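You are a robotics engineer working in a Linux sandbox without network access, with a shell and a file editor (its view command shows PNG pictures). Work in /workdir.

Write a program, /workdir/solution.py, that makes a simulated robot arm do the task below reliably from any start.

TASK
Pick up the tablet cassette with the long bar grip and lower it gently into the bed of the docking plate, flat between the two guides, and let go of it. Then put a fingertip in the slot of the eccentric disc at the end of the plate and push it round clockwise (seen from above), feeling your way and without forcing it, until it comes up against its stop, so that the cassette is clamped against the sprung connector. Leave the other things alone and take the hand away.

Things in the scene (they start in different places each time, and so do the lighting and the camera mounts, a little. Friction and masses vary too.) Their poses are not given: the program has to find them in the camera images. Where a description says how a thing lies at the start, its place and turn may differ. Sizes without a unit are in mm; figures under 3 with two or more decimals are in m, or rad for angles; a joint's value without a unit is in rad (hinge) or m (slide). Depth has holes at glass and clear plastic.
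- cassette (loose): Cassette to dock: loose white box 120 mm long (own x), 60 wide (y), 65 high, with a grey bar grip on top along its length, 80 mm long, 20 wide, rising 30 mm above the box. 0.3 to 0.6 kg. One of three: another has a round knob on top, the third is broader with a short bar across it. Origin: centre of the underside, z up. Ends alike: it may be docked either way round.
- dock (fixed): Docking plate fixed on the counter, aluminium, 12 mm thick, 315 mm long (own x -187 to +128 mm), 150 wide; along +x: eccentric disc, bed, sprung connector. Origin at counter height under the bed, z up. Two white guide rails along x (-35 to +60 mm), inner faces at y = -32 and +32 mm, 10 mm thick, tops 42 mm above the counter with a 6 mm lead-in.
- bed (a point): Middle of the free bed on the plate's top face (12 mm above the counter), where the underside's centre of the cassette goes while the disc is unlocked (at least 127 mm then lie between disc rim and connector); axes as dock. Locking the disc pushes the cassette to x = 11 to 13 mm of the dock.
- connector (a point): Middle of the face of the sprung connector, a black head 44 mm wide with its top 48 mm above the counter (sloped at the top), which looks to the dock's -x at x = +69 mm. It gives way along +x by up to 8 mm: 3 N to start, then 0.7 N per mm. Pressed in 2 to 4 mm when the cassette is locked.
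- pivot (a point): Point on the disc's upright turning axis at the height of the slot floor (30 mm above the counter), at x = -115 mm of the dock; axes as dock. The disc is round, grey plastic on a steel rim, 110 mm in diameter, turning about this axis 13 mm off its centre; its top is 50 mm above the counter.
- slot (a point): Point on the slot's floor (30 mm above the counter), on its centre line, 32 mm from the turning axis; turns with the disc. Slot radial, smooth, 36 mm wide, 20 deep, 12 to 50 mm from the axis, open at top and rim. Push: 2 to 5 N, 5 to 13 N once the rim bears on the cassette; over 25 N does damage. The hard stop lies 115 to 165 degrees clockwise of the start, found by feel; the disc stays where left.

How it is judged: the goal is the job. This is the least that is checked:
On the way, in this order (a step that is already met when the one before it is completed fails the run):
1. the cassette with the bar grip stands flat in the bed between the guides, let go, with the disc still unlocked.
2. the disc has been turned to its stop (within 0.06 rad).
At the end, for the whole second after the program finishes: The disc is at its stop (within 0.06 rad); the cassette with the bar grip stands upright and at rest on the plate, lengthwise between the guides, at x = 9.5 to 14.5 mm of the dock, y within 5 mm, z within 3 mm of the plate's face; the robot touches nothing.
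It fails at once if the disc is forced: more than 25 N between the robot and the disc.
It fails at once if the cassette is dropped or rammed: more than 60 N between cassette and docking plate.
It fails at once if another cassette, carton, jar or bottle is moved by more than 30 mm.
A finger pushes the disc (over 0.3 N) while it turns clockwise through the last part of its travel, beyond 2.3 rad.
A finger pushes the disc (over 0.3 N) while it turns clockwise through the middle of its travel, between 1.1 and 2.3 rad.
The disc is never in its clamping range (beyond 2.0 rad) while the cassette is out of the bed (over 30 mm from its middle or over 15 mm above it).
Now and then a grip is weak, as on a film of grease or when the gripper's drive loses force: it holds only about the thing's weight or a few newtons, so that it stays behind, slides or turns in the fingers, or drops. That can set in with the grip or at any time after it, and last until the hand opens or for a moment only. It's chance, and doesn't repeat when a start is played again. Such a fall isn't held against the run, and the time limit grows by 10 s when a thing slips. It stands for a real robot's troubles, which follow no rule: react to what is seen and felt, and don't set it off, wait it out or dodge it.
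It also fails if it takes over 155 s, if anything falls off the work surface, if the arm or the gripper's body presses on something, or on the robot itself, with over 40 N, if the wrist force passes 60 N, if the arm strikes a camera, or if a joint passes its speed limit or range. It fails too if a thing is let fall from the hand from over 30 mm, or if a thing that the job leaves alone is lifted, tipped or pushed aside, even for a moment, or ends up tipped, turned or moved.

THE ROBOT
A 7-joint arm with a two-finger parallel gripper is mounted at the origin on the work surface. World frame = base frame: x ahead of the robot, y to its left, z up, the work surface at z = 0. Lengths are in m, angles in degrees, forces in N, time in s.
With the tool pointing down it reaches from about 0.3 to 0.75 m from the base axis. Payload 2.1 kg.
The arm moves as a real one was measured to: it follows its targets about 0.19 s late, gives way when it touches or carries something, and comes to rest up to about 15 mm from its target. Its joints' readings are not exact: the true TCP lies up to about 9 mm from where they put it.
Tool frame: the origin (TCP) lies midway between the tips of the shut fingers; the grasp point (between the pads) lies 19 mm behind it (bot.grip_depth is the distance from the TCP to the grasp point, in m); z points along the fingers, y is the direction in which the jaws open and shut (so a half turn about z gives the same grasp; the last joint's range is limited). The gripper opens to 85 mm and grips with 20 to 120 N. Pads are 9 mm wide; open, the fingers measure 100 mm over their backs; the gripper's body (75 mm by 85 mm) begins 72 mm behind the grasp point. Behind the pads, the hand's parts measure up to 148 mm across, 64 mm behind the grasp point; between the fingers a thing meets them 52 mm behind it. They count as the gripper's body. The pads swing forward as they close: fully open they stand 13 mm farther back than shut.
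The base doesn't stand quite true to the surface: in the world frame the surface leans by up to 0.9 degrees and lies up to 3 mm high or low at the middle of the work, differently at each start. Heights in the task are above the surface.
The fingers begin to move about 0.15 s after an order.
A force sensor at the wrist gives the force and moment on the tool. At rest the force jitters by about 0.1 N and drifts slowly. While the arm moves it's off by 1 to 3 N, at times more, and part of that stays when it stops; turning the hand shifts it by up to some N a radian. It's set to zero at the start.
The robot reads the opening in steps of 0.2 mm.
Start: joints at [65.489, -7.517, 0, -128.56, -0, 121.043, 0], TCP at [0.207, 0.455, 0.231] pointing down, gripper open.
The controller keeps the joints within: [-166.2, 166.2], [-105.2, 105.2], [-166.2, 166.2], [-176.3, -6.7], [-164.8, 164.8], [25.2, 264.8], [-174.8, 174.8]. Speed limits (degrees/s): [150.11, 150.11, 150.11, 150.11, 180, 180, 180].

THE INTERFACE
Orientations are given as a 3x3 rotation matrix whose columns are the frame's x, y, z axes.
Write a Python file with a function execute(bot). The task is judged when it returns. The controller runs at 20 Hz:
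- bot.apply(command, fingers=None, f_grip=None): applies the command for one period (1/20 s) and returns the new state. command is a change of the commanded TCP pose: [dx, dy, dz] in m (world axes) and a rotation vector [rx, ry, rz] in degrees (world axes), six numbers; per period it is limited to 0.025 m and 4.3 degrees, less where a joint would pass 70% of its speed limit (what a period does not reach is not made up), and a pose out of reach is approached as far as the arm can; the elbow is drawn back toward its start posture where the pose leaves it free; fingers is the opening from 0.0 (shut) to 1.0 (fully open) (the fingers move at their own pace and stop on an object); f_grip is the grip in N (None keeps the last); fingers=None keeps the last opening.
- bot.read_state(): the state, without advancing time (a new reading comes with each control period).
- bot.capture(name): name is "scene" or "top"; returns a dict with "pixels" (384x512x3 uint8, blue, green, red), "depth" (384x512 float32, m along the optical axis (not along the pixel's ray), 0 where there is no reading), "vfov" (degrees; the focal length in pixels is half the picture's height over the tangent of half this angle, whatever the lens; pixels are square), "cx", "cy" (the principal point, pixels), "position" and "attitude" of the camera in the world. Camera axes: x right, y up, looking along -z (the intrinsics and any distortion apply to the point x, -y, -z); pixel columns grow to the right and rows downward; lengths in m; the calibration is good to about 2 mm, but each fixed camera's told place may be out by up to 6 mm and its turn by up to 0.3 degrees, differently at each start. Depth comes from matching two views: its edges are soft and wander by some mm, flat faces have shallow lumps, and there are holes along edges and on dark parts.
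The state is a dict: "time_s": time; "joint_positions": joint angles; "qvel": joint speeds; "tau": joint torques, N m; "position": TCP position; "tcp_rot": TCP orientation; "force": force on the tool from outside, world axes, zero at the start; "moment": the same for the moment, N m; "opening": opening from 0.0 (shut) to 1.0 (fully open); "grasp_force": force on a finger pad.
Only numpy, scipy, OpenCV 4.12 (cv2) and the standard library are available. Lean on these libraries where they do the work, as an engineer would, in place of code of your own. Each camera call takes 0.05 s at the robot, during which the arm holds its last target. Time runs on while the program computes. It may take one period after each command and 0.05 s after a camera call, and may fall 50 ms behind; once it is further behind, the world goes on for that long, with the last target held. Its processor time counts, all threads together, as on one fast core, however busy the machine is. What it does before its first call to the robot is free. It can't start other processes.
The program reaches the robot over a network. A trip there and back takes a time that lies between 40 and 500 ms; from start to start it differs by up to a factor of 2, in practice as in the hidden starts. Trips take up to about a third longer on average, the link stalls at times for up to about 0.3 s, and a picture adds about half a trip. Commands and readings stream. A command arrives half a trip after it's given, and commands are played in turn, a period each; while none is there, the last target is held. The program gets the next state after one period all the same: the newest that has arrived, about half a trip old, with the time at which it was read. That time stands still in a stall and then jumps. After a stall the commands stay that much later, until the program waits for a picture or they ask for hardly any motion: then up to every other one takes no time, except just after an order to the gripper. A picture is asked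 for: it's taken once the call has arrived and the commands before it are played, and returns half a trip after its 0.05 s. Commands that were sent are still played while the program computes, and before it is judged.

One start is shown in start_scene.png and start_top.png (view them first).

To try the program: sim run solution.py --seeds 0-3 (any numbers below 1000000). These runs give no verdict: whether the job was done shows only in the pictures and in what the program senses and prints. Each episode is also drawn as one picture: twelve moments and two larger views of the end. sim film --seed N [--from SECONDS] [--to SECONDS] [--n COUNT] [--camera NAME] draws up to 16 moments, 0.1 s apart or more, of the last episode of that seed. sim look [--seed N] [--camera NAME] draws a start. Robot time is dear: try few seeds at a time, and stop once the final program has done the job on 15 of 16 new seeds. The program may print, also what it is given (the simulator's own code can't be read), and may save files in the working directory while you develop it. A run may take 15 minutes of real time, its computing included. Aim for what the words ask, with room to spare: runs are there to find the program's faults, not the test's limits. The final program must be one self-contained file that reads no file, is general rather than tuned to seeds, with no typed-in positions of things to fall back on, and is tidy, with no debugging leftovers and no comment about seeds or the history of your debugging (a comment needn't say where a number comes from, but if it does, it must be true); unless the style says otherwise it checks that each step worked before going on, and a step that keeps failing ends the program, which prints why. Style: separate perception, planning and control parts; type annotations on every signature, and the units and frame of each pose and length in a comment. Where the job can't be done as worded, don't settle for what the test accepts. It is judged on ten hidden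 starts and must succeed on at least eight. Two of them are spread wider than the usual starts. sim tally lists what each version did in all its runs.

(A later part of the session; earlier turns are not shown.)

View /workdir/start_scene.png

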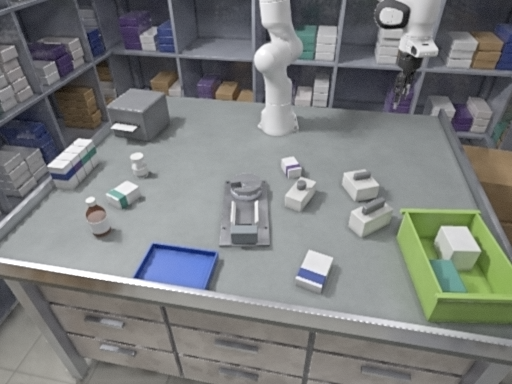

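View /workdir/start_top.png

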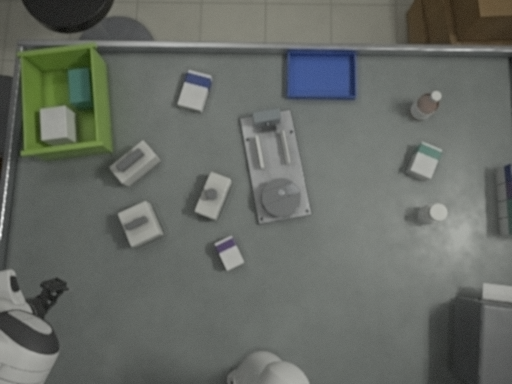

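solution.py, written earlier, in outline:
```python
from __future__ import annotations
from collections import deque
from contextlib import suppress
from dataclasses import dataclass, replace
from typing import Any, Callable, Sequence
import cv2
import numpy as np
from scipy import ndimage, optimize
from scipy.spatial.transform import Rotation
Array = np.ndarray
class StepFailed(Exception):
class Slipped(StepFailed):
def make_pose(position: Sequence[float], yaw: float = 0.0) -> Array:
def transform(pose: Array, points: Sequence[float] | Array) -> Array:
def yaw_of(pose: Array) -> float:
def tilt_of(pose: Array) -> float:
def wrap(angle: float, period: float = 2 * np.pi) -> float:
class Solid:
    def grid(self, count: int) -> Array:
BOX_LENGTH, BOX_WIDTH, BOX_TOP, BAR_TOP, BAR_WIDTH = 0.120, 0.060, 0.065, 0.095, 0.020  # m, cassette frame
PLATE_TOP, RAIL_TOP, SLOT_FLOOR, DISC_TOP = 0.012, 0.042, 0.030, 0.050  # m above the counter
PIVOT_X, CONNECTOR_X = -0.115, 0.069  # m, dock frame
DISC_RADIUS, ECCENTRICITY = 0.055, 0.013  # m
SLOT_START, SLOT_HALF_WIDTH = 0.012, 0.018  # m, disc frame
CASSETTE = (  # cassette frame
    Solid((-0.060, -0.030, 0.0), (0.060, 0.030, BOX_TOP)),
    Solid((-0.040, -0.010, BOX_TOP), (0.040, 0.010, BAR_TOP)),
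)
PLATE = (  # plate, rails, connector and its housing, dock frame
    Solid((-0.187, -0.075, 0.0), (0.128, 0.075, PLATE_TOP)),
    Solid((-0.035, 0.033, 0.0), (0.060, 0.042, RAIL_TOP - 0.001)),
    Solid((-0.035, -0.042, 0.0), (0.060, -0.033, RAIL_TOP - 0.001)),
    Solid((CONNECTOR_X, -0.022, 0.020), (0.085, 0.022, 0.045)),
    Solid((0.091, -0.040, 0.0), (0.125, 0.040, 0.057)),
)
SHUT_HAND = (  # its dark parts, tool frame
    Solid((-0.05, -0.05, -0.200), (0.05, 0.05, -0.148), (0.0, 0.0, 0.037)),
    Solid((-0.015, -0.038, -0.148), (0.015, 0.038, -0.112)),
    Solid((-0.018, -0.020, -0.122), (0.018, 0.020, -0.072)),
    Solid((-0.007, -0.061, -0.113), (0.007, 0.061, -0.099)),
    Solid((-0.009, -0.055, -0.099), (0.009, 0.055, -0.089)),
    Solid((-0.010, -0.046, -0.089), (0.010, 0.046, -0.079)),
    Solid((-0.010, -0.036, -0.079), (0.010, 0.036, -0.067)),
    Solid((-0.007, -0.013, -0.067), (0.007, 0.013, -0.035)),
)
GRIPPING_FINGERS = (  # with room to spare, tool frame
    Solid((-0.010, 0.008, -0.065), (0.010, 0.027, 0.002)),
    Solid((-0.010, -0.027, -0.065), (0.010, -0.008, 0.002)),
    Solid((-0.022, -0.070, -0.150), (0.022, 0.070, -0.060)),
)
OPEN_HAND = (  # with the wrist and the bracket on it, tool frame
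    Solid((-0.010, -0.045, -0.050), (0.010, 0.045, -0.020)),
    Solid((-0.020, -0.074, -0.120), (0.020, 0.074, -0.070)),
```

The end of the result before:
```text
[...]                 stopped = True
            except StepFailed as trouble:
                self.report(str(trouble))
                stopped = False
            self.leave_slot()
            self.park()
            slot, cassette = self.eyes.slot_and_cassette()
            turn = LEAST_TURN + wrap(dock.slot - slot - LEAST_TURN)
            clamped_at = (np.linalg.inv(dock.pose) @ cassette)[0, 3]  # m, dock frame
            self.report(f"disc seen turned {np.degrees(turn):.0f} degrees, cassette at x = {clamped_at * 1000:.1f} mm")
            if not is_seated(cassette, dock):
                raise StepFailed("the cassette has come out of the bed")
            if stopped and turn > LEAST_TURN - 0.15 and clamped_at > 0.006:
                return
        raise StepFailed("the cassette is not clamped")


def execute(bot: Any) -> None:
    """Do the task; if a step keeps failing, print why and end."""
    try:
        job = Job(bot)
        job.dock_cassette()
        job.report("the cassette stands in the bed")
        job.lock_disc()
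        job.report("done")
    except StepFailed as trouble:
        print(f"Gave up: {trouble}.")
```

```bash
cd /workdir; cat > cap2.py <<'E'
import pickle
def execute(bot):
    o={n:bot.capture(n) for n in('top','scene')}
    pickle.dump(o,open('data/s_%04d_%04d.pkl'%(o['top']['position'][0]*1e4,o['top']['position'][2]*1e4%10000),'wb'))
E
sim run cap2.py --seeds 100-135 | tail -1
cat > t8.py <<'E'
import pickle,glob
from solution import *
np.set_printoptions(precision=2,suppress=True,linewidth=200)
ims=[]
for f in sorted(glob.glob('data/s_*')):
    o=pickle.load(open(f,'rb'))
    try:E=Eyes(lambda n:o[n])
    except StepFailed as e:print(f,e);ims.append(o['top']['pixels'][20:340,20:480]);continue
    v=E.view('top');D=E.dock;g=bar_stance(E.cassette,D,GRIP_HEIGHT)
    w=plan_carry(E.others,at_height(g,.095),np.r_[bed_place(D,HOVER_HEIGHT+GRIP_HEIGHT),0,0,dock_heading(D)]);sw=under(swept_heights(E.others),w)
    a=refine_cassette([v],E.cassette,[],'z')[1]
    r=match_from_above(E.others,[(CASSETTE,np.eye(4))],np.radians(np.arange(0,180,10)),.012);a2=refine_cassette([v],r,[],'z')[1]
    s=E.view('scene');m=D.model()
    print(f[7:16],D.pose[:2,3],np.degrees([yaw_of(D.pose),D.slot,D.lobe]).round(),g[[0,1,5]],'r %.2f a %.2f/%.2f dock %.2f'%(np.hypot(*g[:2]),a,a2,Patch(s,m,[]).agreement(m)),'zmax %.3f swmin %.4f'%(w[:,2].max()-.071,sw.min()),hand_has_room(E.others,g),within_reach(bar_stance(E.cassette,D,BAR_TOP)))
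    im=o['top']['pixels'].copy();cv2.polylines(im,[v.project(w[:,:3]*(1,1,.3)).astype(np.int32)],False,(0,0,255));cv2.circle(im,tuple(v.project(slot_place(D,D.slot,.032,0,.04)).astype(int)),2,(0,255,255),-1);ims.append(im[20:340,20:480])
ims=[cv2.resize(i,None,fx=.72,fy=.72,interpolation=3) for i in ims]
cv2.imwrite('a.png',np.vstack([np.hstack(ims[i:i+6]) for i in range(0,36,6)]))
E
python3 t8.py
```

View /workdir/a.png

```text
36 run
3039_1830 [ 0.56 -0.06] [ -16. -130.  120.] [ 0.49  0.29 -0.74] r 0.58 a 0.91/0.68 dock 0.87 zmax 0.113 swmin 0.0037 True True
3073_1967 [ 0.56 -0.11] [  -1. -115.  136.] [0.64 0.33 1.33] r 0.72 a 0.90/0.73 dock 0.89 zmax 0.086 swmin 0.0031 True True
3084_1819 [ 0.55 -0.18] [  -0. -121.  129.] [0.43 0.45 1.72] r 0.63 a 0.90/0.75 dock 0.93 zmax 0.106 swmin 0.0033 True True
3089_1661 [ 0.57 -0.25] [   3. -108.  128.] [ 0.53  0.41 -0.55] r 0.67 a 0.92/0.70 dock 0.89 zmax 0.102 swmin 0.0031 True True
3124_2075 [ 0.56 -0.19] [ -10. -149.   96.] [0.64 0.25 0.22] r 0.68 a 0.90/0.73 dock 0.91 zmax 0.086 swmin 0.0047 True True
3148_1892 [ 0.59 -0.03] [-11. -93. 155.] [ 0.41  0.3  -0.83] r 0.51 a 0.93/0.53 dock 0.92 zmax 0.086 swmin 0.0033 True True
3149_1846 [ 0.62 -0.11] [  13.  -71. -182.] [0.49 0.35 0.33] r 0.60 a 0.93/0.71 dock 0.90 zmax 0.086 swmin 0.0032 True True
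3167_1705 [ 0.54 -0.1 ] [  11. -136.  112.] [0.43 0.17 0.88] r 0.46 a 0.93/0.72 dock 0.85 zmax 0.087 swmin 0.0024 True True
3168_1922 [ 0.5  -0.13] [  17. -128.  112.] [0.46 0.26 0.22] r 0.53 a 0.91/0.72 dock 0.89 zmax 0.087 swmin 0.0034 True True
3199_1859 [0.57 0.01] [  -5. -126.  121.] [0.48 0.34 0.64] r 0.59 a 0.97/0.73 dock 0.91 zmax 0.119 swmin 0.0335 True True
3199_2085 [ 0.52 -0.22] [  -7. -111.  144.] [0.36 0.38 1.21] r 0.52 a 0.93/0.72 dock 0.88 zmax 0.108 swmin 0.0030 True True
3200_1919 [ 0.61 -0.1 ] [-12. -92. 160.] [ 0.38  0.4  -0.49] r 0.55 a 0.94/0.72 dock 0.91 zmax 0.113 swmin 0.0042 True True
3204_2037 [ 0.61 -0.15] [  9. -87. 149.] [0.45 0.13 0.51] r 0.47 a 0.90/0.72 dock 0.91 zmax 0.085 swmin 0.0040 True True
3216_1937 [ 0.53 -0.11] [ 14. -85. 169.] [0.64 0.32 1.02] r 0.72 a 0.93/0.75 dock 0.87 zmax 0.085 swmin 0.0026 True True
3222_2094 [ 0.54 -0.23] [  -3. -102.  141.] [ 0.33  0.32 -0.82] r 0.45 a 0.95/0.70 dock 0.89 zmax 0.095 swmin 0.0043 True True
3225_1903 [ 0.56 -0.09] [-10. -95. 147.] [0.53 0.29 1.71] r 0.61 a 0.94/0.73 dock 0.89 zmax 0.086 swmin 0.0040 True True
3227_1722 [ 0.53 -0.1 ] [  -5.  -82. -189.] [0.52 0.22 0.81] r 0.56 a 0.91/0.70 dock 0.90 zmax 0.085 swmin 0.0029 True True
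3232_1778 [ 0.52 -0.25] [ 13. -85. 168.] [0.34 0.4  2.11] r 0.52 a 0.95/0.73 dock 0.92 zmax 0.115 swmin 0.0043 True True
3240_1770 [ 0.54 -0.11] [   0. -112.  130.] [0.51 0.12 0.63] r 0.52 a 0.95/0.70 dock 0.90 zmax 0.085 swmin 0.0023 True True
3245_1916 [ 0.55 -0.21] [   2. -111.  154.] [0.54 0.35 0.74] r 0.64 a 0.96/0.72 dock 0.91 zmax 0.085 swmin 0.0031 True True
3257_2045 [ 0.57 -0.11] [   4. -155.   99.] [0.53 0.24 0.92] r 0.58 a 0.91/0.72 dock 0.91 zmax 0.085 swmin 0.0024 True True
3267_2022 [ 0.55 -0.04] [ 17. -74. 167.] [ 0.53  0.37 -1.11] r 0.64 a 0.91/0.71 dock 0.92 zmax 0.093 swmin 0.0035 True True
3269_2033 [ 0.61 -0.19] [   3.  -71. -181.] [ 0.39  0.42 -1.  ] r 0.57 a 0.91/0.69 dock 0.88 zmax 0.092 swmin 0.0029 True True
3318_2005 [ 0.59 -0.11] [  14. -113.  137.] [0.45 0.37 1.75] r 0.58 a 0.88/0.71 dock 0.89 zmax 0.113 swmin 0.0037 True True
3363_1859 [ 0.57 -0.21] [  -5. -129.  115.] [0.54 0.31 1.19] r 0.62 a 0.94/0.72 dock 0.93 zmax 0.087 swmin 0.0034 True True
3363_2104 [ 0.56 -0.12] [ -10. -141.  103.] [0.45 0.26 0.15] r 0.52 a 0.92/0.68 dock 0.88 zmax 0.087 swmin 0.0036 True True
3382_1705 [ 0.53 -0.18] [   7. -127.  120.] [ 0.38  0.22 -0.82] r 0.44 a 0.93/0.73 dock 0.89 zmax 0.088 swmin 0.0027 True True
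3420_1963 [ 0.59 -0.23] [   5. -112.  136.] [0.44 0.12 1.03] r 0.46 a 0.93/0.73 dock 0.91 zmax 0.088 swmin 0.0032 True True
3441_1893 [ 0.54 -0.1 ] [   9. -102.  135.] [ 0.42  0.39 -0.48] r 0.57 a 0.88/0.72 dock 0.88 zmax 0.114 swmin 0.0028 True True
3442_1712 [ 0.59 -0.14] [  16. -128.  123.] [0.38 0.31 0.69] r 0.49 a 0.93/0.69 dock 0.90 zmax 0.116 swmin 0.0024 True True
3442_1743 [ 0.54 -0.19] [ -12. -125.  126.] [ 0.51  0.25 -0.64] r 0.56 a 0.94/0.72 dock 0.88 zmax 0.085 swmin 0.0029 True True
3475_1953 [ 0.56 -0.02] [ -15.  -73. -185.] [0.34 0.36 0.27] r 0.49 a 0.97/0.73 dock 0.90 zmax 0.113 swmin 0.0053 True True
3520_2040 [ 0.6  -0.25] [  5. -84. 171.] [ 0.58  0.28 -1.13] r 0.64 a 0.95/0.74 dock 0.91 zmax 0.085 swmin 0.0030 True True
3525_1788 [ 0.57 -0.12] [ -13. -132.  116.] [0.57 0.12 0.1 ] r 0.58 a 0.92/0.49 dock 0.90 zmax 0.087 swmin 0.0031 True True
3586_2068 [ 0.54 -0.05] [ -3. -85. 150.] [0.36 0.26 0.68] r 0.45 a 0.91/0.54 dock 0.90 zmax 0.092 swmin 0.0043 True True
3667_1869 [ 0.56 -0.06] [   8. -127.  114.] [ 0.41  0.24 -1.18] r 0.47 a 0.88/0.70 dock 0.89 zmax 0.089 swmin 0.0029 True True
```

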